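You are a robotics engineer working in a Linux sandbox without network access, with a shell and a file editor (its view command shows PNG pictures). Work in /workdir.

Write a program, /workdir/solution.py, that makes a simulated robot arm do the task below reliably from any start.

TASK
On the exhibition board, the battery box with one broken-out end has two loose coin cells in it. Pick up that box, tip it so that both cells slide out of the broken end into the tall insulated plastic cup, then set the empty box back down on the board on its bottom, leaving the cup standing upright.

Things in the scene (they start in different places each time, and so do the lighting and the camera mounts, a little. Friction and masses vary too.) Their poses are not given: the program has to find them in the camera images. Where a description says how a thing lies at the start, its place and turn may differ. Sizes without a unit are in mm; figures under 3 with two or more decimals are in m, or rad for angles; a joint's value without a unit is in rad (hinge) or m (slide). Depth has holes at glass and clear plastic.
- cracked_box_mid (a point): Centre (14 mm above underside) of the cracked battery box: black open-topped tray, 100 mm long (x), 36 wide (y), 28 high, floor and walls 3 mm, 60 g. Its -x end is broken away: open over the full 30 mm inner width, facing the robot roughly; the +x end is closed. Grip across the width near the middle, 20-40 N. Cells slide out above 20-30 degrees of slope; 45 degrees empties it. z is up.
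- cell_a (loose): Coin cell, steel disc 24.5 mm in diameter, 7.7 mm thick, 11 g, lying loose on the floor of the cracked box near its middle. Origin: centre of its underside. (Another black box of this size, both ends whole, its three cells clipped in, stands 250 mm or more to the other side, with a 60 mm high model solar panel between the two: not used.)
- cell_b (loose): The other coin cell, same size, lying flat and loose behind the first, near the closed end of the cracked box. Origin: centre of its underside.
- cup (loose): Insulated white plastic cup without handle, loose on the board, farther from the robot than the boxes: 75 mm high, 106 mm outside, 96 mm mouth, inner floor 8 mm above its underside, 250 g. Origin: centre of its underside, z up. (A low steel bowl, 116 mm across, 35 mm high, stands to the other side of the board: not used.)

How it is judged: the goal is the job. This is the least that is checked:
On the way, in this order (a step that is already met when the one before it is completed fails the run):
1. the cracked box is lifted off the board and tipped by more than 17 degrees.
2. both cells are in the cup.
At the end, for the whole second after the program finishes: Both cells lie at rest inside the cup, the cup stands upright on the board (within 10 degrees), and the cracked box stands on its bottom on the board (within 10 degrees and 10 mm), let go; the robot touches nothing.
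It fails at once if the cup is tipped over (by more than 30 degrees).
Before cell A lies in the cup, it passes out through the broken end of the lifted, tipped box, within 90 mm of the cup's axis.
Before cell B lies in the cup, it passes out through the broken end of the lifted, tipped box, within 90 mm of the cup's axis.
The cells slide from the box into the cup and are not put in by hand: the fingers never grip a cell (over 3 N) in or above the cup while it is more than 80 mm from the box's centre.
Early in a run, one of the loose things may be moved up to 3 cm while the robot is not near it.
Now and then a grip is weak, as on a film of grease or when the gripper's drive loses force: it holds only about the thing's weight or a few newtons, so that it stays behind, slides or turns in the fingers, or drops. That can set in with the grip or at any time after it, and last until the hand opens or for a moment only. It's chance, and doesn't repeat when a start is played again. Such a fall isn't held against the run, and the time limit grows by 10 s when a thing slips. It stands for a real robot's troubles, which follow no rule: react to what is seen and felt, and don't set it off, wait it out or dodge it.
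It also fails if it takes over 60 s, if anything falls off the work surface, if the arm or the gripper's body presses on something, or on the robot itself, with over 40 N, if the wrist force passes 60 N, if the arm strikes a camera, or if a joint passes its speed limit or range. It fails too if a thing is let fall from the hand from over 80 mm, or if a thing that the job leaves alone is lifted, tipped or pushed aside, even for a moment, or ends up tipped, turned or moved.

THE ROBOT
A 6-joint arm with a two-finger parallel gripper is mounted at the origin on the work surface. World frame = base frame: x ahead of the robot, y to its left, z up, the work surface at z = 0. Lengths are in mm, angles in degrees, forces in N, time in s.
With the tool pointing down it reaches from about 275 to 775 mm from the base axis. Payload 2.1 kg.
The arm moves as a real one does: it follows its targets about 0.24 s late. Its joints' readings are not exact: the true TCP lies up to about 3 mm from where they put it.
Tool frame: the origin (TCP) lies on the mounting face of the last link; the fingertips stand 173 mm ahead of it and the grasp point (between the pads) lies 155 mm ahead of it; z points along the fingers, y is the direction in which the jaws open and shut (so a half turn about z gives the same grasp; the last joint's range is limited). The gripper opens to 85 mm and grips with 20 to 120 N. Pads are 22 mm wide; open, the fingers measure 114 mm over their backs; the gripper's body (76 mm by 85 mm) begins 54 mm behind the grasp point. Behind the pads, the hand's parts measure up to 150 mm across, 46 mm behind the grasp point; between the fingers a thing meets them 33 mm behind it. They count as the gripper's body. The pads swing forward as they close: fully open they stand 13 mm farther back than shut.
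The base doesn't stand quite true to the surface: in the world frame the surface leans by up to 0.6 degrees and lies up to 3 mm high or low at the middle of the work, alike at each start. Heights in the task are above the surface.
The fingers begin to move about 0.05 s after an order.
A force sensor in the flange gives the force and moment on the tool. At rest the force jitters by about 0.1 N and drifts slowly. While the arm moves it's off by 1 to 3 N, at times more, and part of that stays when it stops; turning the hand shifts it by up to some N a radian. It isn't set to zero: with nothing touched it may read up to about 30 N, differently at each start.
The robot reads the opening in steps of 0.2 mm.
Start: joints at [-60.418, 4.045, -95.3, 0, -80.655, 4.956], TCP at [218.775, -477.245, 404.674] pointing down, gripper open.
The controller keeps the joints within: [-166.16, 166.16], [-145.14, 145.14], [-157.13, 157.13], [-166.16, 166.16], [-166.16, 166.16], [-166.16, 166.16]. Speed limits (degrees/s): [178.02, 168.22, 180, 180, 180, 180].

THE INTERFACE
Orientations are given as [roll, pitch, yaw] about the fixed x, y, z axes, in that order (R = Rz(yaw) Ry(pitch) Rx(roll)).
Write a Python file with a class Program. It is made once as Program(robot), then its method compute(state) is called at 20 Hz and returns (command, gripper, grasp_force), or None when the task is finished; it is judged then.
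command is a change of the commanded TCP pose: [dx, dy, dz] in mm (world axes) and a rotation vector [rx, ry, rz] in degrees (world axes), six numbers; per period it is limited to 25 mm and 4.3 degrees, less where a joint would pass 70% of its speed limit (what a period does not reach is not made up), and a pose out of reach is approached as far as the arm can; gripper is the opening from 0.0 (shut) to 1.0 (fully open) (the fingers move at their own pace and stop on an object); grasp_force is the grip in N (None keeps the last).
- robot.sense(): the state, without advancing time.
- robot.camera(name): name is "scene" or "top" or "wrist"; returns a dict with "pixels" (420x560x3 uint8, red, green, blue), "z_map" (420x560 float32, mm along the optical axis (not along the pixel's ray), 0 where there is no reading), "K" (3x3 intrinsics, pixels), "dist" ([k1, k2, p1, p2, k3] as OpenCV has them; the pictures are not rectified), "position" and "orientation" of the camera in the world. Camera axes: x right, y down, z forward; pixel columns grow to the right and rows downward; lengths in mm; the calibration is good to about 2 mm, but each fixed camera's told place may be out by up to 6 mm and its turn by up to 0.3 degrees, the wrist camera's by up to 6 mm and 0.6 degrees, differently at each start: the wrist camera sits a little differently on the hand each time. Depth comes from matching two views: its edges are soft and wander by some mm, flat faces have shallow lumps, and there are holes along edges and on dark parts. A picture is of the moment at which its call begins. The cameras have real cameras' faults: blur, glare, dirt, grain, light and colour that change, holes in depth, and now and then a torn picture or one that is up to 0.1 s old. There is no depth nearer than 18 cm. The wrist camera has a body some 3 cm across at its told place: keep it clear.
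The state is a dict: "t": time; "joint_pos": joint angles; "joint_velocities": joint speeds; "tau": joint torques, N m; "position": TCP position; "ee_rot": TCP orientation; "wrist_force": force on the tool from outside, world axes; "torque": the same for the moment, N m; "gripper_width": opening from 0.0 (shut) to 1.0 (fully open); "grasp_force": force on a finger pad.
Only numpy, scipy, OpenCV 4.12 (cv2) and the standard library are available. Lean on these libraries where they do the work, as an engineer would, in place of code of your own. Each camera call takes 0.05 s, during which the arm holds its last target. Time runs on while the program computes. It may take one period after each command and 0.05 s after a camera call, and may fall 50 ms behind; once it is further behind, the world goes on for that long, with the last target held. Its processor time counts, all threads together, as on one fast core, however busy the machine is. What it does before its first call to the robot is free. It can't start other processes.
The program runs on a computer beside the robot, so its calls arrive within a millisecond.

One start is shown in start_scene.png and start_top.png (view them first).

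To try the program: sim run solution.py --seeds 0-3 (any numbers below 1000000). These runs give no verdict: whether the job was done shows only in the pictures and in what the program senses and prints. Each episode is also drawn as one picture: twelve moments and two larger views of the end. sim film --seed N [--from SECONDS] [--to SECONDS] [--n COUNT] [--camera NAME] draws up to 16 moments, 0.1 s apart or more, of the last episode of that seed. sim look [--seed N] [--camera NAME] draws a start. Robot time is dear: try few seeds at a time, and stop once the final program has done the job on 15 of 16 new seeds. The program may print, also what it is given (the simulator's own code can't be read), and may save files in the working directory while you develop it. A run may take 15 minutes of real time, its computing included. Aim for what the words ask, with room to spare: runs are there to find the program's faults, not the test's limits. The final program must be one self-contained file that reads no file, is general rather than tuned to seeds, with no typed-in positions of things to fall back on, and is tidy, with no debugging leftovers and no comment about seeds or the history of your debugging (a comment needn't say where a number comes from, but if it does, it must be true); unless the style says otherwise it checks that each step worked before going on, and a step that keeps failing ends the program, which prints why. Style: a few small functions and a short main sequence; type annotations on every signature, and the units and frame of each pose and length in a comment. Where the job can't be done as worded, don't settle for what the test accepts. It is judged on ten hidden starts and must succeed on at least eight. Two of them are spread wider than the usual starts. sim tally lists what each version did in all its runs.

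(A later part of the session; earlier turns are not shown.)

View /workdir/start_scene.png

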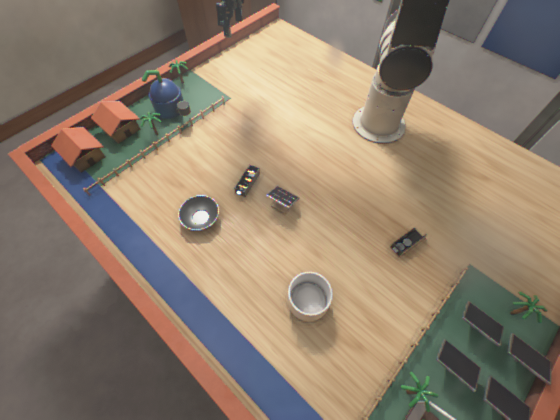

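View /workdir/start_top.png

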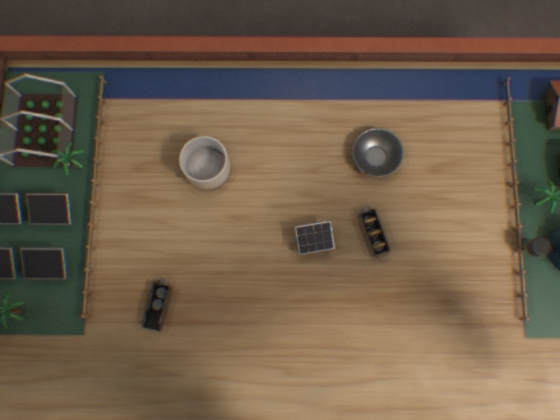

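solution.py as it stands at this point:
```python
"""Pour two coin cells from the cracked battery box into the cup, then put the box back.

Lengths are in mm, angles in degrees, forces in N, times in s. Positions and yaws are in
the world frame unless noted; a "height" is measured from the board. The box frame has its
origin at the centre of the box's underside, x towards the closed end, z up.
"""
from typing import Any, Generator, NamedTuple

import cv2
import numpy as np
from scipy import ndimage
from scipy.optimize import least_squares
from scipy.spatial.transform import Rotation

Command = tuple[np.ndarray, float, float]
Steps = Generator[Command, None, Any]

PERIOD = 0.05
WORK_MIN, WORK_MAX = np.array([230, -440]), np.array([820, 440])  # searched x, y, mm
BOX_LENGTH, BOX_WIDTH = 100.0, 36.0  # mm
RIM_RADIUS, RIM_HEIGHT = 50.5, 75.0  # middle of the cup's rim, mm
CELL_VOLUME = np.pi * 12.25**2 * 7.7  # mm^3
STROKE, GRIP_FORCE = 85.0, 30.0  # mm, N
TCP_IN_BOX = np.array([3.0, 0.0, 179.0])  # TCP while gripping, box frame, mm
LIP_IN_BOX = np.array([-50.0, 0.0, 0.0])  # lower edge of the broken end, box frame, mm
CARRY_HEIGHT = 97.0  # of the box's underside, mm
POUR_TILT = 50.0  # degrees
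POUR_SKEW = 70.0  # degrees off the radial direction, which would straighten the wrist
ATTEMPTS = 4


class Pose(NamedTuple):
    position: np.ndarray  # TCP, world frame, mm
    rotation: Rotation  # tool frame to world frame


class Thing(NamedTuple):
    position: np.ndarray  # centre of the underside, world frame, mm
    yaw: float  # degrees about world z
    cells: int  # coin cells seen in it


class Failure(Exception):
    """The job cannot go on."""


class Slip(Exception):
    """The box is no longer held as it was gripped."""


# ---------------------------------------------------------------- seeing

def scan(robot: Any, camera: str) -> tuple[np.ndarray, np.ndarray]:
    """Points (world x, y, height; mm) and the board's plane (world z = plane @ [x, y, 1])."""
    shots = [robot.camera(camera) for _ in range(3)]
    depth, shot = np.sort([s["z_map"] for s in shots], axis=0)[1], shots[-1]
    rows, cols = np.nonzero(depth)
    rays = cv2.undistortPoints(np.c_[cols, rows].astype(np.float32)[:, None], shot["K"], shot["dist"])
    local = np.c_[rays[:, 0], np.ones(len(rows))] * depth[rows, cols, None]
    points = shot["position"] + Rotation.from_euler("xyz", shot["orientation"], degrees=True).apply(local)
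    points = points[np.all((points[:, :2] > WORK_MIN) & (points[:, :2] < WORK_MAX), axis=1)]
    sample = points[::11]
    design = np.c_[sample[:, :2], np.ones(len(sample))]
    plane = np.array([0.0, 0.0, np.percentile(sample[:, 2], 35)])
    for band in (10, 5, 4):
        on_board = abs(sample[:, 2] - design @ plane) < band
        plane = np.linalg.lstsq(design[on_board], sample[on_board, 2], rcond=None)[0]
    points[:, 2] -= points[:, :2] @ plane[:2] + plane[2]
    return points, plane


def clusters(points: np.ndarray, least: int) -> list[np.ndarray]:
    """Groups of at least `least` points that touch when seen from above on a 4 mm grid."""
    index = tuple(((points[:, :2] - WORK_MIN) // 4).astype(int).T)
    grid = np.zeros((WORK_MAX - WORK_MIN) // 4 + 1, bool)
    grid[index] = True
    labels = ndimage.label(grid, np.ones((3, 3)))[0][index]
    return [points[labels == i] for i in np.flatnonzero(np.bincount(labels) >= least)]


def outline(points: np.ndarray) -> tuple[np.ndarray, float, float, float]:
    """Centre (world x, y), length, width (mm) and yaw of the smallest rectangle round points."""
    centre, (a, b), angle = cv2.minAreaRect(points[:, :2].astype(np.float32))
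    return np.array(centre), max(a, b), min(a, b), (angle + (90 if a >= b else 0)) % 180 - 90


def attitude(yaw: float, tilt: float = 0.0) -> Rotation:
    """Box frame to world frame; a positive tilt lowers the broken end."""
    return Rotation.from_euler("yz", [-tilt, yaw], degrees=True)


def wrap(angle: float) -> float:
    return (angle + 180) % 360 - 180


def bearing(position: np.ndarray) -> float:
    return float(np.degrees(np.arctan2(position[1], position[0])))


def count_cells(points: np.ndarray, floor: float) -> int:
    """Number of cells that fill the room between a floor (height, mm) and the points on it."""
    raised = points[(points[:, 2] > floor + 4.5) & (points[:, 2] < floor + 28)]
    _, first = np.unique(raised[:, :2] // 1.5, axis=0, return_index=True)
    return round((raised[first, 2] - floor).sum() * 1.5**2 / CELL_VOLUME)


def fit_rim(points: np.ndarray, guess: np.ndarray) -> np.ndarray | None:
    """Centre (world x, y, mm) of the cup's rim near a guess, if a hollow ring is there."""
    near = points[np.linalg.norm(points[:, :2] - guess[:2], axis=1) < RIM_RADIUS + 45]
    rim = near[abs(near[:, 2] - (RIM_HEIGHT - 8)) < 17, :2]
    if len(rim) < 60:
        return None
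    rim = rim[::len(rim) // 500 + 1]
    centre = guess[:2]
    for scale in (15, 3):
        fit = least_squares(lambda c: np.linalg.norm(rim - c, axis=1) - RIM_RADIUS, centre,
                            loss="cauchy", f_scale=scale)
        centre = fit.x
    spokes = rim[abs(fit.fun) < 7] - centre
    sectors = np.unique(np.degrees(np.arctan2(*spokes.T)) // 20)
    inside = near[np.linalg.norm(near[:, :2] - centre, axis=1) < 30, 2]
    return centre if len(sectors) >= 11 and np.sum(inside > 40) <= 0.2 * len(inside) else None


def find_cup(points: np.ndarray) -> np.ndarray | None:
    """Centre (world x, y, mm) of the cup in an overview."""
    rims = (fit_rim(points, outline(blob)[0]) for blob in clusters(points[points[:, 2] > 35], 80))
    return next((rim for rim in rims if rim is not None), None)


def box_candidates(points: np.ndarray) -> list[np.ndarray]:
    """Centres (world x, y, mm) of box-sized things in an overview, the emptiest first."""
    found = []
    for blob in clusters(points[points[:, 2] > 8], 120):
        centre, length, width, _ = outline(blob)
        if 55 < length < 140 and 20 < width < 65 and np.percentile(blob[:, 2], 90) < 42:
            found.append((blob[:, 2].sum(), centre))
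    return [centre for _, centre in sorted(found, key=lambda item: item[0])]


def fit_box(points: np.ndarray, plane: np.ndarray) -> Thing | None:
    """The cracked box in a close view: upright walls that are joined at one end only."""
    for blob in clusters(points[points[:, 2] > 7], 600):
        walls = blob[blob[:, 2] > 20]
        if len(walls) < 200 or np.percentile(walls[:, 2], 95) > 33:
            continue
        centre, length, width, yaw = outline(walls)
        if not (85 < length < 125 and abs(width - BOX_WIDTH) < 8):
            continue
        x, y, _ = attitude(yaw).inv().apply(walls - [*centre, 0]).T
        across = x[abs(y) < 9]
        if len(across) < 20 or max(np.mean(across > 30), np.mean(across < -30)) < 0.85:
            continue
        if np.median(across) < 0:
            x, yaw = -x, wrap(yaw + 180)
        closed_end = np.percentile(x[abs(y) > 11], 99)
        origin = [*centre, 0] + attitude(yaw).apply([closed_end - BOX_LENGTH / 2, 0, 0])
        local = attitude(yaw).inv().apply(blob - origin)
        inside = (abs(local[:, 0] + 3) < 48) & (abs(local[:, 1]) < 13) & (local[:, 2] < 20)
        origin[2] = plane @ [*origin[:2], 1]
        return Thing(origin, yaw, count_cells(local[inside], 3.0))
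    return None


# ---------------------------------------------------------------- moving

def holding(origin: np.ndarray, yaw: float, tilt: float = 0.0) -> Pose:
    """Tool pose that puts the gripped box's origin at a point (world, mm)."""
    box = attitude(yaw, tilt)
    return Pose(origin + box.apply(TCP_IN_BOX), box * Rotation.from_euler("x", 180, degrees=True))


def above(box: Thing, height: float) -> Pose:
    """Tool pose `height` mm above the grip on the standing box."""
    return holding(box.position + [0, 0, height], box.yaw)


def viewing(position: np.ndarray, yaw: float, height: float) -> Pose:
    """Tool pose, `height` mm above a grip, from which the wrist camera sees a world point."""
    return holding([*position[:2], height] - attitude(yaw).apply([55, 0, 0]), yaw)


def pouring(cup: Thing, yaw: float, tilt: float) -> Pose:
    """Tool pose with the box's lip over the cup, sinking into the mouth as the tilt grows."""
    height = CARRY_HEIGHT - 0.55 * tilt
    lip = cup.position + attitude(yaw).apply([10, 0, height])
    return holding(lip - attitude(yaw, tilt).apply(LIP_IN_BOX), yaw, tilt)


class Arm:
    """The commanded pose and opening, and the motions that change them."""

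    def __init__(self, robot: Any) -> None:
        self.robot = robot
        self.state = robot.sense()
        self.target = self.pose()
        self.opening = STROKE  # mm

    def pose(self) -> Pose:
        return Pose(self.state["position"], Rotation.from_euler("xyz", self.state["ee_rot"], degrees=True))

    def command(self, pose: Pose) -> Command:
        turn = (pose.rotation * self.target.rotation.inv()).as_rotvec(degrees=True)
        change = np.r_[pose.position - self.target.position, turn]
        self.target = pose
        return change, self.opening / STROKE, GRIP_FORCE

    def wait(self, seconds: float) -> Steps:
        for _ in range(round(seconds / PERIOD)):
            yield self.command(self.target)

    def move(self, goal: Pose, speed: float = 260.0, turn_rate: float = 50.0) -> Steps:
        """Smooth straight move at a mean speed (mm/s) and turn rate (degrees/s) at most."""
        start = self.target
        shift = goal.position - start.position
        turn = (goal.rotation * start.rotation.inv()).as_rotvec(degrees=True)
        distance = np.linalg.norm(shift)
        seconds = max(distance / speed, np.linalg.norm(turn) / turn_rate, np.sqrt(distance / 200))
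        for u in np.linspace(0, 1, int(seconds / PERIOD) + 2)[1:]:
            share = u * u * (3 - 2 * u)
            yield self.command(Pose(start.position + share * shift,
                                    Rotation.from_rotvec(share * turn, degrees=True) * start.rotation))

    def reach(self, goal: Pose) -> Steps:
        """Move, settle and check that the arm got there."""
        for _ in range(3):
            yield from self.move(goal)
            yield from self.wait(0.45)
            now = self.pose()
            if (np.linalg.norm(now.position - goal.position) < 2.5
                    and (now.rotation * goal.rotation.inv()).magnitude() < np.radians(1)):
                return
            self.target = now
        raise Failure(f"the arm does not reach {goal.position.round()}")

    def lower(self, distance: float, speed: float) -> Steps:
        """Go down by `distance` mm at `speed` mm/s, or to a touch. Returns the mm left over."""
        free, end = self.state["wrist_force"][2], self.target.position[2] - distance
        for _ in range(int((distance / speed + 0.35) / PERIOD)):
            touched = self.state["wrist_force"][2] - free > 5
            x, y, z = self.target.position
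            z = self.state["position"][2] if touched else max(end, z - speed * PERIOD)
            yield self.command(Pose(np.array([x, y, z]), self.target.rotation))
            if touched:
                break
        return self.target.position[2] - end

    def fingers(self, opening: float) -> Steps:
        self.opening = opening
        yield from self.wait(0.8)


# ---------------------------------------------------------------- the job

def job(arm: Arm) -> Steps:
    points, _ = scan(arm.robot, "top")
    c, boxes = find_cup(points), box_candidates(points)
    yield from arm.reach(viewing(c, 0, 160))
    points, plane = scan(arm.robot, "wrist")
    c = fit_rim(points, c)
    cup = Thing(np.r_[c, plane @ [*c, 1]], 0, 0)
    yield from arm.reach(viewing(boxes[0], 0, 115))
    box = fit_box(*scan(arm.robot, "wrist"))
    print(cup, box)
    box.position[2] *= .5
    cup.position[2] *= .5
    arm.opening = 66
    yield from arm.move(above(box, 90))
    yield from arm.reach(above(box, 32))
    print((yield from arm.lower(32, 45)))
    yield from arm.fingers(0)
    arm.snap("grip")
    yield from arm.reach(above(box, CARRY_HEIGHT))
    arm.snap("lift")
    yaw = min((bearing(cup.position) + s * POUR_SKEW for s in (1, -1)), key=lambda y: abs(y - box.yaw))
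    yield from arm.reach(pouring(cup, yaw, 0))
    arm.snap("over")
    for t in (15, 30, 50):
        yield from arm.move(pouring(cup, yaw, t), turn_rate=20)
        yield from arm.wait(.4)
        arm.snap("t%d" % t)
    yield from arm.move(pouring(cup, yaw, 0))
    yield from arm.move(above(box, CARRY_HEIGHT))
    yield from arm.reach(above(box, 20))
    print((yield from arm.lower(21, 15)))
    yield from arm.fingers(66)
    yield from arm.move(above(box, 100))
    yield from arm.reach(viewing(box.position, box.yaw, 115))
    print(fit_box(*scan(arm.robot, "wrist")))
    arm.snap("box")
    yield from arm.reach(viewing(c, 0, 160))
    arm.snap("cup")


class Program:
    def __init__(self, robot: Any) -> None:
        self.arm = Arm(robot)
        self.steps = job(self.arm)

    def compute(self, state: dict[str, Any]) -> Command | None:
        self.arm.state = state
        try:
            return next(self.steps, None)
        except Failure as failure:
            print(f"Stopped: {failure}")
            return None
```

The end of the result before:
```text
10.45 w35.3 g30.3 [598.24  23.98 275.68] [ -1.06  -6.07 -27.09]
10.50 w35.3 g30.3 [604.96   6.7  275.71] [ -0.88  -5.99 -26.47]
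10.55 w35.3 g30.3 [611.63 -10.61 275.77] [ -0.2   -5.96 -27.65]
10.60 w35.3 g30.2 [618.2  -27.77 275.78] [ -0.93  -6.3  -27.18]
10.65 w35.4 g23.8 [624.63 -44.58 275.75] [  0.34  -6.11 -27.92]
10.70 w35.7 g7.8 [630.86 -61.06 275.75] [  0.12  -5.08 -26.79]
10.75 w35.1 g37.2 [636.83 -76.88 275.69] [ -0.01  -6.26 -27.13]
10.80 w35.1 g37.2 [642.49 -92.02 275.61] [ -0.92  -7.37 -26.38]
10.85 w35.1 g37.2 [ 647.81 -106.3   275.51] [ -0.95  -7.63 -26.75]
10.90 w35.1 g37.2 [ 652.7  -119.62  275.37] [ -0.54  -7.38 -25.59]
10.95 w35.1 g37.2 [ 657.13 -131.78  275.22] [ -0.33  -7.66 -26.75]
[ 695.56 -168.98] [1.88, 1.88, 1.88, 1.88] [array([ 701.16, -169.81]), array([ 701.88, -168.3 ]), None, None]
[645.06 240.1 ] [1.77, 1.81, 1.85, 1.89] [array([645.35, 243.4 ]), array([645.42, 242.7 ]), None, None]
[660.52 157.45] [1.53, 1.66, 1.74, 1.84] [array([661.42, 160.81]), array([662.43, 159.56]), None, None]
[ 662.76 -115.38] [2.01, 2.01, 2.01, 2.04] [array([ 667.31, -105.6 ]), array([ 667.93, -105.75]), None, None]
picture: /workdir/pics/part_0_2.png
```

```bash
cd /workdir; python3 - <<'E'
s=open('solution.py').read()
s=s[:s.index('# ---------------------------------------------------------------- moving')]
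s=s.replace('''TCP_IN_BOX = np.array([3.0, 0.0, 179.0])  # TCP while gripping, box frame, mm
LIP_IN_BOX = np.array([-50.0, 0.0, 0.0])  # lower edge of the broken end, box frame, mm
''','''LIP = np.array([-50.0, 0.0, 0.0])  # lower edge of the broken end, box frame, mm
LIP_TO_TCP = np.array([54.0, 0.0, 177.0])  # while gripping, box frame, mm
TOOL_IN_BOX = Rotation.from_euler("x", 180, degrees=True)
''').replace('''class Pose(NamedTuple):
    position: np.ndarray  # TCP, world frame, mm
    rotation: Rotation  # tool frame to world frame
''','''class Pose(NamedTuple):
    """A pose of the hand, given by that of the box it holds or would hold."""
    position: np.ndarray  # the box's lip, world frame, mm
    rotation: Rotation  # box frame to world frame
''').replace("CARRY_HEIGHT = 97.0","CARRY_HEIGHT = 98.0").replace("POUR_TILT = 50.0","POUR_TILT = 48.0")
s=s.replace('''    return points, plane

''','''    return points, plane / 2  # half of what is measured is put down to the camera's own error

''')
s+='''def held_edge(robot: Any) -> int:
    """Wrist image row at which the gripped box, too near for a depth reading, begins."""
    blind = (robot.camera("wrist")["z_map"][:, 215:285] == 0).mean(axis=1) > 0.9
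    return int(np.argmax(ndimage.binary_opening(blind, np.ones(40))))


def cup_shift(robot: Any, mark: np.ndarray | None) -> np.ndarray:
    """How far (world, mm) the cup has clearly moved since the scene camera saw it at `mark`."""
    now = None if mark is None else fit_rim(scan(robot, "scene")[0], mark)
    return np.zeros(3) if now is None or np.linalg.norm(now - mark) < 6 else np.r_[now - mark, 0]


# ---------------------------------------------------------------- moving

def above(box: Thing, height: float) -> Pose:
    """The hand `height` mm above its grip on the standing box."""
    return Pose(box.position + attitude(box.yaw).apply(LIP) + [0, 0, height], attitude(box.yaw))


def viewing(spot: np.ndarray, yaw: float, height: float) -> Pose:
    """The fingertips about `height` mm up and the wrist camera over a spot (world x, y, mm)."""
    return Pose([*spot[:2], height] - attitude(yaw).apply([115, 0, 0]), attitude(yaw))


def pouring(cup: Thing, tilt: float) -> Pose:
    """The box's lip over the near half of the cup, sinking to the rim as the tilt grows."""
    lip = cup.position + attitude(cup.yaw).apply([16, 0, CARRY_HEIGHT - 0.55 * tilt])
    return Pose(lip, attitude(cup.yaw, tilt))


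class Arm:
    """The commanded pose and opening, and the motions that change them."""

    def __init__(self, robot: Any) -> None:
        self.robot = robot
        self.state = robot.sense()
        self.home = self.target = self.pose()
        self.opening = STROKE  # mm
        self.carrying = False

    def pose(self) -> Pose:
        rotation = Rotation.from_euler("xyz", self.state["ee_rot"], degrees=True) * TOOL_IN_BOX
        return Pose(self.state["position"] - rotation.apply(LIP_TO_TCP), rotation)

    def has_box(self) -> bool:
        return abs(self.state["gripper_width"] * STROKE - BOX_WIDTH) < 4

    def command(self, pose: Pose) -> Command:
        if self.carrying and not self.has_box():
            self.carrying = False
            raise Slip("the box has left the fingers")
        old, self.target = self.target, pose
        swing = pose.rotation.apply(LIP_TO_TCP) - old.rotation.apply(LIP_TO_TCP)
        turn = (pose.rotation * old.rotation.inv()).as_rotvec(degrees=True)
        return np.r_[pose.position - old.position + swing, turn], self.opening / STROKE, GRIP_FORCE

    def wait(self, seconds: float) -> Steps:
        for _ in range(round(seconds / PERIOD)):
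            yield self.command(self.target)

    def fingers(self, opening: float) -> Steps:
        self.opening = opening
        yield from self.wait(0.6)

    def move(self, goal: Pose, turn_rate: float = 50.0) -> Steps:
        """Smooth straight move; `turn_rate` bounds the mean turn in degrees/s."""
        start = self.target
        shift = goal.position - start.position
        turn = (goal.rotation * start.rotation.inv()).as_rotvec(degrees=True)
        distance = np.linalg.norm(shift)
        seconds = max(distance / SPEED, np.linalg.norm(turn) / turn_rate, np.sqrt(6 * distance / ACCELERATION))
        for u in np.linspace(0, 1, int(seconds / PERIOD) + 2)[1:]:
            share = u * u * (3 - 2 * u)
            yield self.command(Pose(start.position + share * shift,
                                    Rotation.from_rotvec(share * turn, degrees=True) * start.rotation))

    def reach(self, goal: Pose, turn_rate: float = 50.0) -> Steps:
        """Move, settle and check that the arm got there."""
        for _ in range(3):
            yield from self.move(goal, turn_rate)
            yield from self.wait(0.45)
            now = self.pose()
            if (np.linalg.norm(now.position - goal.position) < 3
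                    and (now.rotation * goal.rotation.inv()).magnitude() < np.radians(1)):
                return
            self.target = now
        raise Failure(f"the arm does not reach {goal.position.round()}")

    def lower(self, distance: float, speed: float) -> Steps:
        """Go down by `distance` mm at `speed` mm/s, stopping at a touch."""
        free, (x, y, z) = self.state["wrist_force"][2], self.target.position
        for travel in np.arange(0, distance + 0.35 * speed, speed * PERIOD):
            touched = self.state["wrist_force"][2] - free > TOUCH_FORCE
            level = self.pose().position[2] if touched else z - min(travel, distance)
            yield self.command(Pose(np.array([x, y, level]), self.target.rotation))
            if touched:
                return

    def rise(self) -> Steps:
        """Go straight up until the fingers clear everything on the board."""
        x, y, z = self.target.position
        yield from self.move(Pose(np.array([x, y, max(z, CARRY_HEIGHT)]), self.target.rotation))


# ---------------------------------------------------------------- the job

def survey(arm: Arm) -> Steps:
    """From the top camera: the cup's place and the likely places of the box (world x, y, mm)."""
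    for _ in range(ATTEMPTS):
        points, _ = scan(arm.robot, "top")
        cup, boxes = find_cup(points), box_candidates(points)
        if cup is not None and boxes:
            return cup, boxes
        yield from arm.wait(0.3)
    raise Failure("the top camera does not show the cup and a box")


def inspect_cup(arm: Arm, spot: np.ndarray) -> Steps:
    """Measure the cup, with the hand at the yaw it pours at so that camera errors cancel."""
    yaw = bearing(spot) - np.copysign(POUR_SKEW, spot[1])
    for _ in range(ATTEMPTS):
        yield from arm.reach(viewing(spot, yaw, 160))
        points, plane = scan(arm.robot, "wrist")
        centre = find_cup(points)
        if centre is not None:
            inside = points[np.linalg.norm(points[:, :2] - centre, axis=1) < 45]
            return Thing(np.r_[centre, plane @ [*centre, 1]], yaw, count_cells(inside, 8.0))
    raise Failure("the wrist camera does not show the cup")


def inspect_box(arm: Arm, spots: list[np.ndarray]) -> Steps:
    """Look for the cracked box at each spot (world x, y, mm), then at those of a new survey."""
    for _ in range(2):
        for spot in spots:
            for height in (115, 150):
                yield from arm.reach(viewing(spot, 0, height))
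                box = fit_box(*scan(arm.robot, "wrist"))
                if box is not None:
                    return box
        yield from arm.reach(arm.home)
        _, spots = yield from survey(arm)
    raise Failure("the cracked box is not seen standing on the board")


def check_grip(arm: Arm, edge: int) -> None:
    """Raise Slip if the grip is weak or the box's edge has left its image row."""
    if arm.state["grasp_force"] < GRIP_FORCE / 2:
        raise Slip("the grip is weak")
    if all(abs(held_edge(arm.robot) - edge) > 7 for _ in range(2)):
        raise Slip("the box has moved in the fingers")


def pick_up(arm: Arm, box: Thing) -> Steps:
    """Grip and lift the box. Returns the image row of its edge as it was gripped."""
    arm.opening = APPROACH_OPENING
    yield from arm.move(above(box, 95))
    yield from arm.reach(above(box, 32))
    yield from arm.lower(32, 45)
    if arm.target.position[2] > box.position[2] + 6:
        raise Slip("the fingers met something on the way down")
    yield from arm.fingers(0)
    arm.carrying = True
    edge = int(np.median([held_edge(arm.robot) for _ in range(3)]))
    for height in (12, CARRY_HEIGHT):
        yield from arm.reach(above(box, height))
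        check_grip(arm, edge)
    return edge


def pour(arm: Arm, cup: Thing, edge: int) -> Steps:
    """Carry the box over the cup and tip it about its lip."""
    yield from arm.reach(pouring(cup, 0))
    check_grip(arm, edge)
    yield from arm.reach(pouring(cup, POUR_TILT), turn_rate=18)
    yield from arm.wait(0.2)
    yield from arm.move(pouring(cup, 0))


def put_down(arm: Arm, box: Thing) -> Steps:
    """Stand the box where it was picked up, feeling for the board in case it has slid."""
    yield from arm.move(above(box, arm.target.position[2] - box.position[2]))
    yield from arm.reach(above(box, 30))
    yield from arm.lower(31, 18)


def empty_box(arm: Arm, box: Thing, cup: Thing, mark: np.ndarray | None) -> Steps:
    """One try at picking up, pouring and putting down. Returns where the box was left."""
    try:
        edge = yield from pick_up(arm, box)
        yield from pour(arm, cup._replace(position=cup.position + cup_shift(arm.robot, mark)), edge)
    except Slip as slip:
        print(f"{arm.state['t']:.1f} s: {slip}")
    try:
        if arm.carrying:
            yield from put_down(arm, box)
    except Slip as slip:
        print(f"{arm.state['t']:.1f} s: {slip}")
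    arm.carrying = False
    yield from arm.fingers(APPROACH_OPENING)
    yield from arm.rise()
    arm.opening = STROKE
    return arm.target.position - arm.target.rotation.apply(LIP)


def job(arm: Arm) -> Steps:
    cup_spot, spots = yield from survey(arm)
    for _ in range(2):
        mark = fit_rim(scan(arm.robot, "scene")[0], cup_spot)
        cup = yield from inspect_cup(arm, cup_spot)
        box = yield from inspect_box(arm, spots)
        if not cup_shift(arm.robot, mark).any():
            break
        spots = [box.position]
    for _ in range(ATTEMPTS):
        spot = yield from empty_box(arm, box, cup, mark)
        box = yield from inspect_box(arm, [spot])
        if box.cells == 0:
            break
    else:
        raise Failure(f"cells are still in the box after {ATTEMPTS} tries")
    cup = yield from inspect_cup(arm, cup.position)
    if cup.cells < 2:
        raise Failure(f"the box is empty, but {cup.cells} of the 2 cells are seen in the cup")
    print("Done: both cells are in the cup and the empty box stands on the board.")


class Program:
    def __init__(self, robot: Any) -> None:
        self.arm = Arm(robot)
        self.steps = job(self.arm)

    def compute(self, state: dict[str, Any]) -> Command | None:
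        self.arm.state = state
        try:
            return next(self.steps, None)
        except Failure as failure:
            print(f"Stopped: {failure}.")
            return None
'''
s=s.replace("STROKE, GRIP_FORCE = 85.0, 30.0  # mm, N\n","STROKE, APPROACH_OPENING = 85.0, 66.0  # between the pads, mm\nGRIP_FORCE, TOUCH_FORCE = 30.0, 5.0  # N\nSPEED, ACCELERATION = 260.0, 1200.0  # mean mm/s, peak mm/s^2\n")
open('solution.py','w').write(s)
E
cat > tail.py <<'E'

import pickle,time
np.set_printoptions(precision=1,suppress=True)
_P=Program;_A=[]
def _tr(name):
    f=globals()[name]
    def g(*a,**k):
        r=f(*a,**k);_A[1].append('%s@%.1f=%s'%(name,_A[0].state['t'],(r.position,round(r.yaw),r.cells) if isinstance(r,Thing) else r));return r
    globals()[name]=g
for _n in('fit_box','find_cup','cup_shift','held_edge'):_tr(_n)
class _R:
    def __init__(s,r):s.r=r;s.im=[]
    def sense(s):return s.r.sense()
    def camera(s,n):
        c=s.r.camera(n);s.im.append((n,_A[0].state['t'],c));return c
class Program(_P):
    def __init__(s,r):
        s.r=_R(r);super().__init__(s.r);_A[:]=[s.arm,[]];s.log=[];s.weak=[]
    def compute(s,st):
        s.log.append(st)
        if s.arm.carrying and st['grasp_force']<22:s.weak.append((round(st['t'],2),round(st['grasp_force'])))
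        c=super().compute(st)
        if c is None:
            n='/workdir/data/s%d.pkl'%time.time_ns();pickle.dump((s.r.im,s.log),open(n,'wb'));print(n);print(' '.join(_A[1]).replace('array','').replace('held_edge','e'));print('weak',s.weak[:12],len(s.weak))
        return c
E
cat solution.py tail.py > dev.py; sim run dev.py --seeds 4-11
```

```text
seed 4: stopped at 54.45 s: the program stopped with an error, or used up its computing time (54.45 s)
  peaks (forces smoothed over 0.04 s; joint_speed as a share of its limit): {'wrist_N': 19.99, 'joint_speed': 0.49}
  printed:
    Traceback (most recent call last):
      File "/workdir/dev.py", line 430, in compute
        n='/workdir/data/s%d.pkl'%time.time_ns();pickle.dump((s.r.im,s.log),open(n,'wb'));print(n);print(' '.join(_A[1]).replace('array','').replace('held_edge','e'));print('weak',s.weak[:12],len(s.weak))
                                                 ~~~~~~~~~~~^^^^^^^^^^^^^^^^^^^^^^^^^^^^^
    OSError: [Errno 27] File too large
    15.7 s: the box has moved in the fingers
    26.4 s: the box has moved in the fingers
    37.5 s: the box has moved in the fingers
    48.7 s: the box has moved in the fingers
    Stopped: cells are still in the box after 4 tries.
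seed 5: stopped at 57.90 s: the program stopped with an error, or used up its computing time (57.9 s)
  peaks (forces smoothed over 0.04 s; joint_speed as a share of its limit): {'wrist_N': 21.22, 'joint_speed': 0.39}
  printed:
    Traceback (most recent call last):
      File "/workdir/dev.py", line 430, in compute
        n='/workdir/data/s%d.pkl'%time.time_ns();pickle.dump((s.r.im,s.log),open(n,'wb'));print(n);print(' '.join(_A[1]).replace('array','').replace('held_edge','e'));print('weak',s.weak[:12],len(s.weak))
                                                 ~~~~~~~~~~~^^^^^^^^^^^^^^^^^^^^^^^^^^^^^
    OSError: [Errno 27] File too large
    18.4 s: the box has moved in the fingers
    29.6 s: the box has moved in the fingers
    40.9 s: the box has moved in the fingers
    52.1 s: the box has moved in the fingers
    Stopped: cells are still in the box after 4 tries.
seed 6: stopped at 54.75 s: the program stopped with an error, or used up its computing time (54.75 s)
  peaks (forces smoothed over 0.04 s; joint_speed as a share of its limit): {'wrist_N': 21.43, 'joint_speed': 0.53}
  printed:
    Traceback (most recent call last):
      File "/workdir/dev.py", line 430, in compute
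        n='/workdir/data/s%d.pkl'%time.time_ns();pickle.dump((s.r.im,s.log),open(n,'wb'));print(n);print(' '.join(_A[1]).replace('array','').replace('held_edge','e'));print('weak',s.weak[:12],len(s.weak))
                                                 ~~~~~~~~~~~^^^^^^^^^^^^^^^^^^^^^^^^^^^^^
    OSError: [Errno 27] File too large
    15.8 s: the box has moved in the fingers
    26.9 s: the box has moved in the fingers
    38.0 s: the box has moved in the fingers
    49.0 s: the box has moved in the fingers
    Stopped: cells are still in the box after 4 tries.
seed 7: stopped at 55.50 s: the program stopped with an error, or used up its computing time (55.5 s)
  peaks (forces smoothed over 0.04 s; joint_speed as a share of its limit): {'wrist_N': 32.86, 'joint_speed': 0.39}
  printed:
    Traceback (most recent call last):
      File "/workdir/dev.py", line 430, in compute
        n='/workdir/data/s%d.pkl'%time.time_ns();pickle.dump((s.r.im,s.log),open(n,'wb'));print(n);print(' '.join(_A[1]).replace('array','').replace('held_edge','e'));print('weak',s.weak[:12],len(s.weak))
                                                 ~~~~~~~~~~~^^^^^^^^^^^^^^^^^^^^^^^^^^^^^
    OSError: [Errno 27] File too large
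    18.4 s: the box has moved in the fingers
    29.6 s: the box has moved in the fingers
    40.9 s: the box has moved in the fingers
    50.9 s: the grip is weak
    Stopped: cells are still in the box after 4 tries.
seed 8: stopped at 50.35 s: the program stopped with an error, or used up its computing time (50.35 s)
  peaks (forces smoothed over 0.04 s; joint_speed as a share of its limit): {'wrist_N': 45.3, 'joint_speed': 0.3}
  printed:
    Traceback (most recent call last):
      File "/workdir/dev.py", line 430, in compute
        n='/workdir/data/s%d.pkl'%time.time_ns();pickle.dump((s.r.im,s.log),open(n,'wb'));print(n);print(' '.join(_A[1]).replace('array','').replace('held_edge','e'));print('weak',s.weak[:12],len(s.weak))
                                                 ~~~~~~~~~~~^^^^^^^^^^^^^^^^^^^^^^^^^^^^^
    OSError: [Errno 27] File too large
    14.0 s: the grip is weak
    14.5 s: the box has left the fingers
    22.4 s: the box has moved in the fingers
    33.4 s: the box has moved in the fingers
    44.6 s: the box has moved in the fingers
    Stopped: cells are still in the box after 4 tries.
seed 9: stopped at 54.25 s: the program stopped with an error, or used up its computing time (54.25 s)
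  peaks (forces smoothed over 0.04 s; joint_speed as a share of its limit): {'wrist_N': 17.0, 'joint_speed': 0.3}
  printed:
    Traceback (most recent call last):
      File "/workdir/dev.py", line 430, in compute
        n='/workdir/data/s%d.pkl'%time.time_ns();pickle.dump((s.r.im,s.log),open(n,'wb'));print(n);print(' '.join(_A[1]).replace('array','').replace('held_edge','e'));print('weak',s.weak[:12],len(s.weak))
                                                 ~~~~~~~~~~~^^^^^^^^^^^^^^^^^^^^^^^^^^^^^
    OSError: [Errno 27] File too large
    15.2 s: the box has moved in the fingers
    26.4 s: the box has moved in the fingers
    37.5 s: the box has moved in the fingers
    48.5 s: the box has moved in the fingers
    Stopped: cells are still in the box after 4 tries.
seed 10: stopped at 53.10 s: the program stopped with an error, or used up its computing time (53.1 s)
  peaks (forces smoothed over 0.04 s; joint_speed as a share of its limit): {'wrist_N': 22.46, 'joint_speed': 0.42}
  printed:
    Traceback (most recent call last):
      File "/workdir/dev.py", line 430, in compute
        n='/workdir/data/s%d.pkl'%time.time_ns();pickle.dump((s.r.im,s.log),open(n,'wb'));print(n);print(' '.join(_A[1]).replace('array','').replace('held_edge','e'));print('weak',s.weak[:12],len(s.weak))
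                                                 ~~~~~~~~~~~^^^^^^^^^^^^^^^^^^^^^^^^^^^^^
    OSError: [Errno 27] File too large
    16.2 s: the box has moved in the fingers
    26.6 s: the grip is weak
    27.1 s: the box has left the fingers
    35.5 s: the box has moved in the fingers
    47.1 s: the box has moved in the fingers
    Stopped: cells are still in the box after 4 tries.
seed 11: stopped at 56.55 s: the program stopped with an error, or used up its computing time (56.55 s)
  peaks (forces smoothed over 0.04 s; joint_speed as a share of its limit): {'wrist_N': 22.86, 'joint_speed': 0.5}
  printed:
    Traceback (most recent call last):
      File "/workdir/dev.py", line 430, in compute
        n='/workdir/data/s%d.pkl'%time.time_ns();pickle.dump((s.r.im,s.log),open(n,'wb'));print(n);print(' '.join(_A[1]).replace('array','').replace('held_edge','e'));print('weak',s.weak[:12],len(s.weak))
                                                 ~~~~~~~~~~~^^^^^^^^^^^^^^^^^^^^^^^^^^^^^
    OSError: [Errno 27] File too large
    17.4 s: the box has moved in the fingers
    28.5 s: the box has moved in the fingers
    39.6 s: the box has moved in the fingers
    50.8 s: the box has moved in the fingers
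    Stopped: cells are still in the box after 4 tries.
seed 4 drawn, picture: /workdir/pics/film_24_4.png
seed 5 drawn, picture: /workdir/pics/film_24_5.png
seed 6 drawn, picture: /workdir/pics/film_24_6.png
seed 7 drawn, picture: /workdir/pics/film_24_7.png
seed 8 drawn, picture: /workdir/pics/film_24_8.png
seed 9 drawn, picture: /workdir/pics/film_24_9.png
seed 10 drawn, picture: /workdir/pics/film_24_10.png
seed 11 drawn, picture: /workdir/pics/film_24_11.png
8 run
```

```bash
cd /workdir; rm data/s*; sim film --seed 8 --from 12.3 --to 16.2 --n 16 --camera wrist; sim film --seed 8 --from 17.5 --to 27 --n 12 --camera wrist;  sim film --seed 10 --from 25 --to 28.5 --n 12 --camera wrist; sim film --seed 7 --from 50 --to 54 --n 12 --camera wrist; ls -t pics | head -4
```

```text
picture: /workdir/pics/part_1_8.png
picture: /workdir/pics/part_2_8.png
picture: /workdir/pics/part_3_10.png
picture: /workdir/pics/part_4_7.png
part_4_7.png
part_3_10.png
part_2_8.png
part_1_8.png
```

View /workdir/pics/part_1_8.png

View /workdir/pics/part_3_10.png

View /workdir/pics/part_4_7.png

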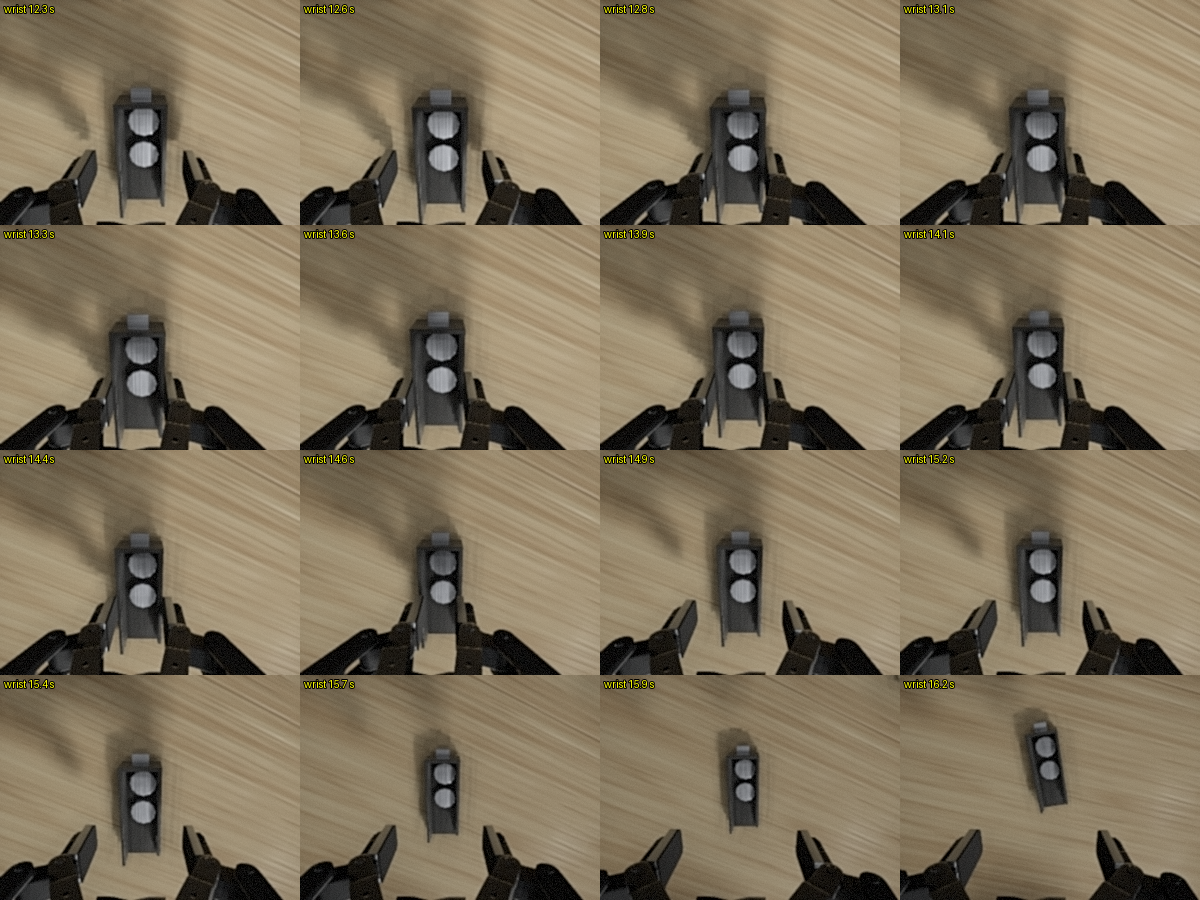

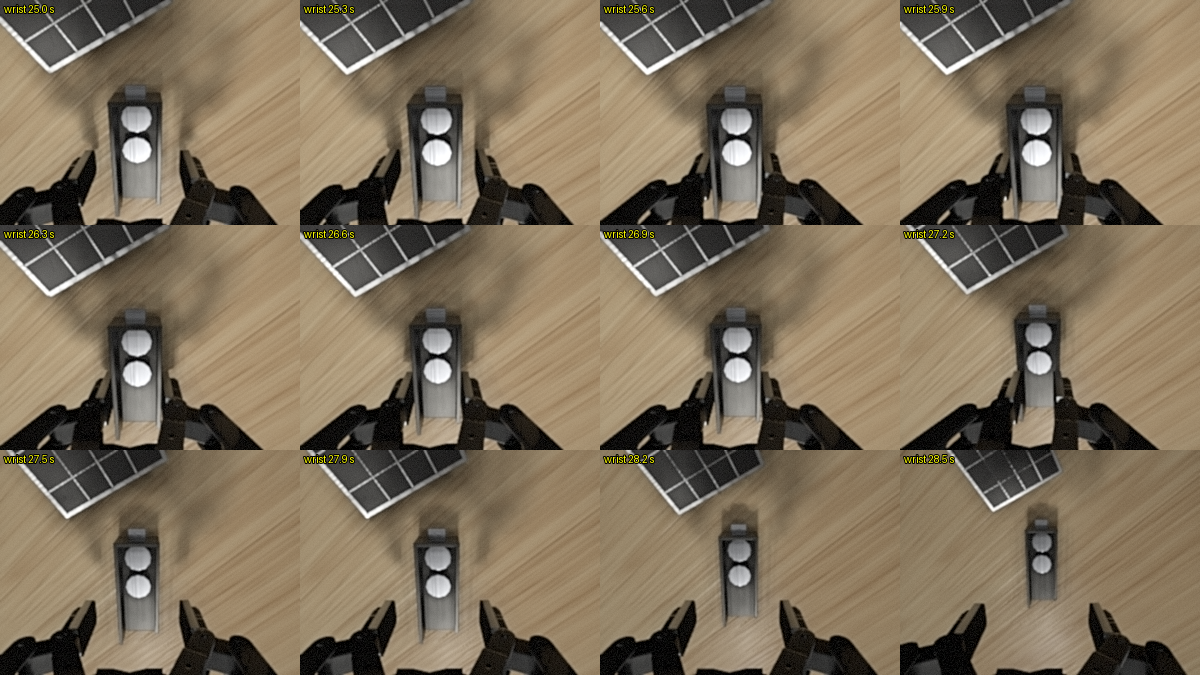

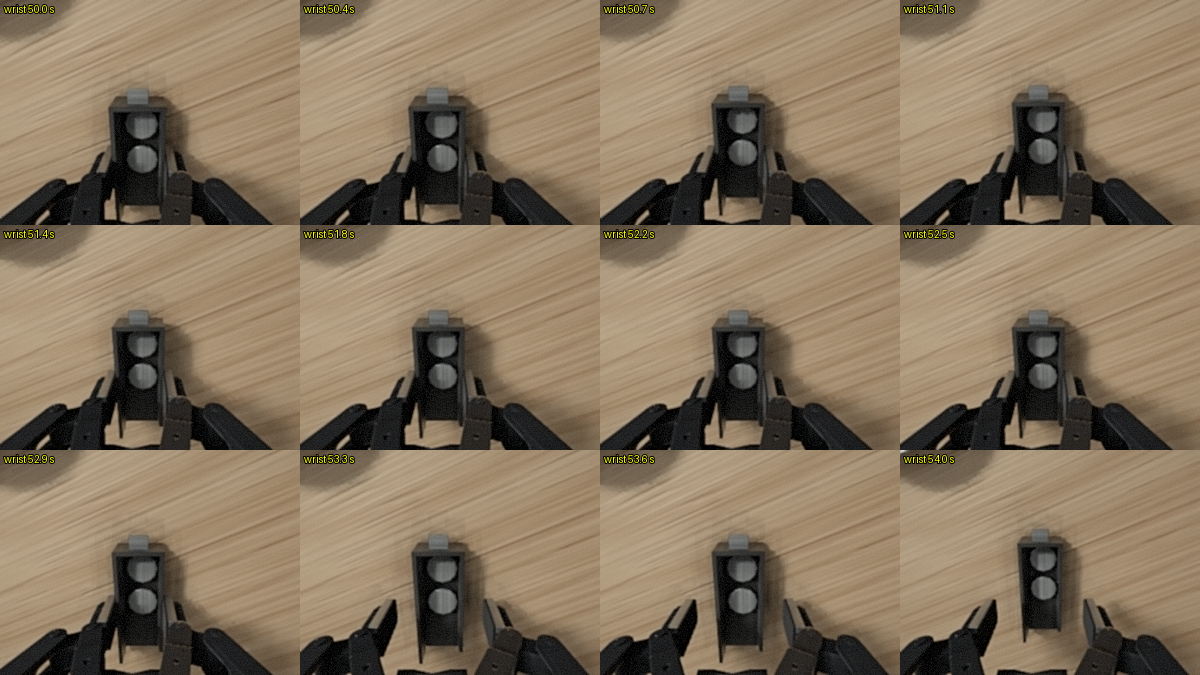

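```bash
cd /workdir; python3 - <<'E'
import re
s=open('solution.py').read()
def sub(name,new):
    global s
    i=s.index('def '+name+'(');j=s.index('\n\n\n',i);s=s[:i]+new.strip('\n')+s[j:]
sub('held_edge','''
def silhouette(robot: Any) -> np.ndarray:
    """First row and width (wrist image, pixels) of the lifted box, which is too near for depth."""
    blind = (robot.camera("wrist")["z_map"] == 0).astype(np.uint8)
    blind = cv2.morphologyEx(blind, cv2.MORPH_OPEN, np.ones((41, 71), np.uint8))
    row = int(np.argmax(blind[:, 200:320].any(axis=1)))
    return np.array([row, np.median(blind[row + 42:row + 56].sum(axis=1))])
''')
sub('check_grip','''
def check_force(arm: Arm) -> None:
    if arm.state["grasp_force"] < GRIP_FORCE / 2:
        raise Slip("the grip is weak")


def check_seat(arm: Arm, expected: np.ndarray, tolerance: float) -> np.ndarray:
    """The lifted box's silhouette, if within `tolerance` pixels of the expected one."""
    check_force(arm)
    for _ in range(3):
        seen = silhouette(arm.robot)
        if abs(seen - expected).max() <= tolerance:
            return seen
    raise Slip("the box has moved in the fingers")
''')
s=s.replace('''    edge = int(np.median([held_edge(arm.robot) for _ in range(3)]))
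    for height in (12, CARRY_HEIGHT):
        yield from arm.reach(above(box, height))
        check_grip(arm, edge)
    return edge
''','''    yield from arm.reach(above(box, 12))
    check_force(arm)
    yield from arm.reach(above(box, CARRY_HEIGHT))
    return check_seat(arm, SILHOUETTE, 22)
''').replace("Returns the image row of its edge as it was gripped.","Returns its silhouette in the hand.")
s=s.replace("cup: Thing, edge: int","cup: Thing, seat: np.ndarray").replace("check_grip(arm, edge)","check_seat(arm, seat, 8)").replace("edge = yield","seat = yield").replace("mark)), edge)","mark)), seat)")
s=s.replace("ATTEMPTS = 4","SILHOUETTE = np.array([168, 188])  # row and width of a well-held box, wrist image, pixels\nATTEMPTS = 4")
s=s.replace('''    yield from arm.move(above(box, arm.target.position[2] - box.position[2]))
    yield from arm.reach(above(box, 30))
    yield from arm.lower(31, 18)
''','''    height = arm.target.position[2] - box.position[2]
    yield from arm.move(above(box, height))
    height = min(height, 30)
    yield from arm.reach(above(box, height))
    yield from arm.lower(height + 1, 15)
''')
open('solution.py','w').write(s)
t=open('tail.py').read().replace("'held_edge'","'silhouette'").replace("pickle.dump((s.r.im,s.log)","pickle.dump((s.r.im[-6:],s.log)")
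t=t.replace("print('weak',","F=np.array([x['wrist_force'] for x in s.log]);F=np.linalg.norm(F-ndimage.median_filter(F,(61,1)),axis=1);print('Fpk',[(round(s.log[i]['t'],1),round(F[i])) for i in np.flatnonzero((F>6)&(F==ndimage.maximum_filter(F,21)))],'weak',")
open('tail.py','w').write(t)
import solution as S,pickle,glob
class R:
    def __init__(s,c):s.c=c
    def camera(s,n):return s.c
for f in sorted(glob.glob('data/r*')):
    im=pickle.load(open(f,'rb'))[0];print([S.silhouette(R(im[k][0])) for k in('lift','over','t15','t30','t50','box')])
E
cat solution.py tail.py > dev.py; sim run dev.py --seeds 7-8
```

```text
[array([172., 184.]), array([172., 184.]), array([172., 185.]), array([172., 187.]), array([172., 194.]), array([283., 303.])]
[array([162., 184.]), array([162., 185.]), array([162., 186.]), array([162., 190.]), array([162., 196.]), array([285. , 297.5])]
[array([162., 187.]), array([162., 188.]), array([162., 189.]), array([162., 192.]), array([162., 198.]), array([278. , 305.5])]
[array([163., 183.]), array([158., 171.]), array([158., 173.]), array([158., 176.]), array([158., 183.]), array([286., 297.])]
seed 7: ran (36.85 s)
  peaks (forces smoothed over 0.04 s; joint_speed as a share of its limit): {'wrist_N': 20.94, 'joint_speed': 0.45}
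  printed:
    Done: both cells are in the cup and the empty box stands on the board.
    /workdir/data/s1799216344614262732.pkl
    find_cup@0.0=[546.9 259.4] find_cup@3.9=[535.  252.3] fit_box@6.8=(([ 494.3, -222.8,   -0.5]), -24, 2) cup_shift@6.8=[-14.   -7.9   0. ] find_cup@9.9=[535.  252.5] fit_box@12.7=(([ 494.3, -222.7,   -0.6]), -23, 2) cup_shift@12.7=[0. 0. 0.] e@18.2=[164. 191.] cup_shift@18.2=[0. 0. 0.] e@20.6=[164. 192.] fit_box@32.6=(([ 494.8, -221.6,   -0.5]), -23, 0) find_cup@35.4=[534.3 251.8]
    Fpk [(16.2, 14), (30.1, 23)] weak [] 0
seed 8: ran (32.6 s, 0.05 s of it while the program computed)
  peaks (forces smoothed over 0.04 s; joint_speed as a share of its limit): {'wrist_N': 22.49, 'joint_speed': 0.44}
  printed:
    Done: both cells are in the cup and the empty box stands on the board.
    /workdir/data/s1799216342374169454.pkl
    find_cup@0.0=[632.8 102.6] find_cup@3.6=[644.7 109.2] fit_box@5.5=(([417.3, 229. ,  -0.4]), 24, 2) cup_shift@5.5=[14.8  2.7  0. ] find_cup@7.6=[644.8 109.2] fit_box@9.4=(([417.2, 229.2,  -0.5]), 24, 2) cup_shift@9.4=[0. 0. 0.] e@15.0=[166. 186.] cup_shift@15.0=[0. 0. 0.] e@17.4=[165. 186.] fit_box@29.2=(([416.4, 230.6,  -0.5]), 23, 0) find_cup@31.1=[645.5 109.5]
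    Fpk [(13.2, 14), (26.8, 27)] weak [] 0
seed 7 drawn, picture: /workdir/pics/film_26_7.png
seed 8 drawn, picture: /workdir/pics/film_26_8.png
2 run
```

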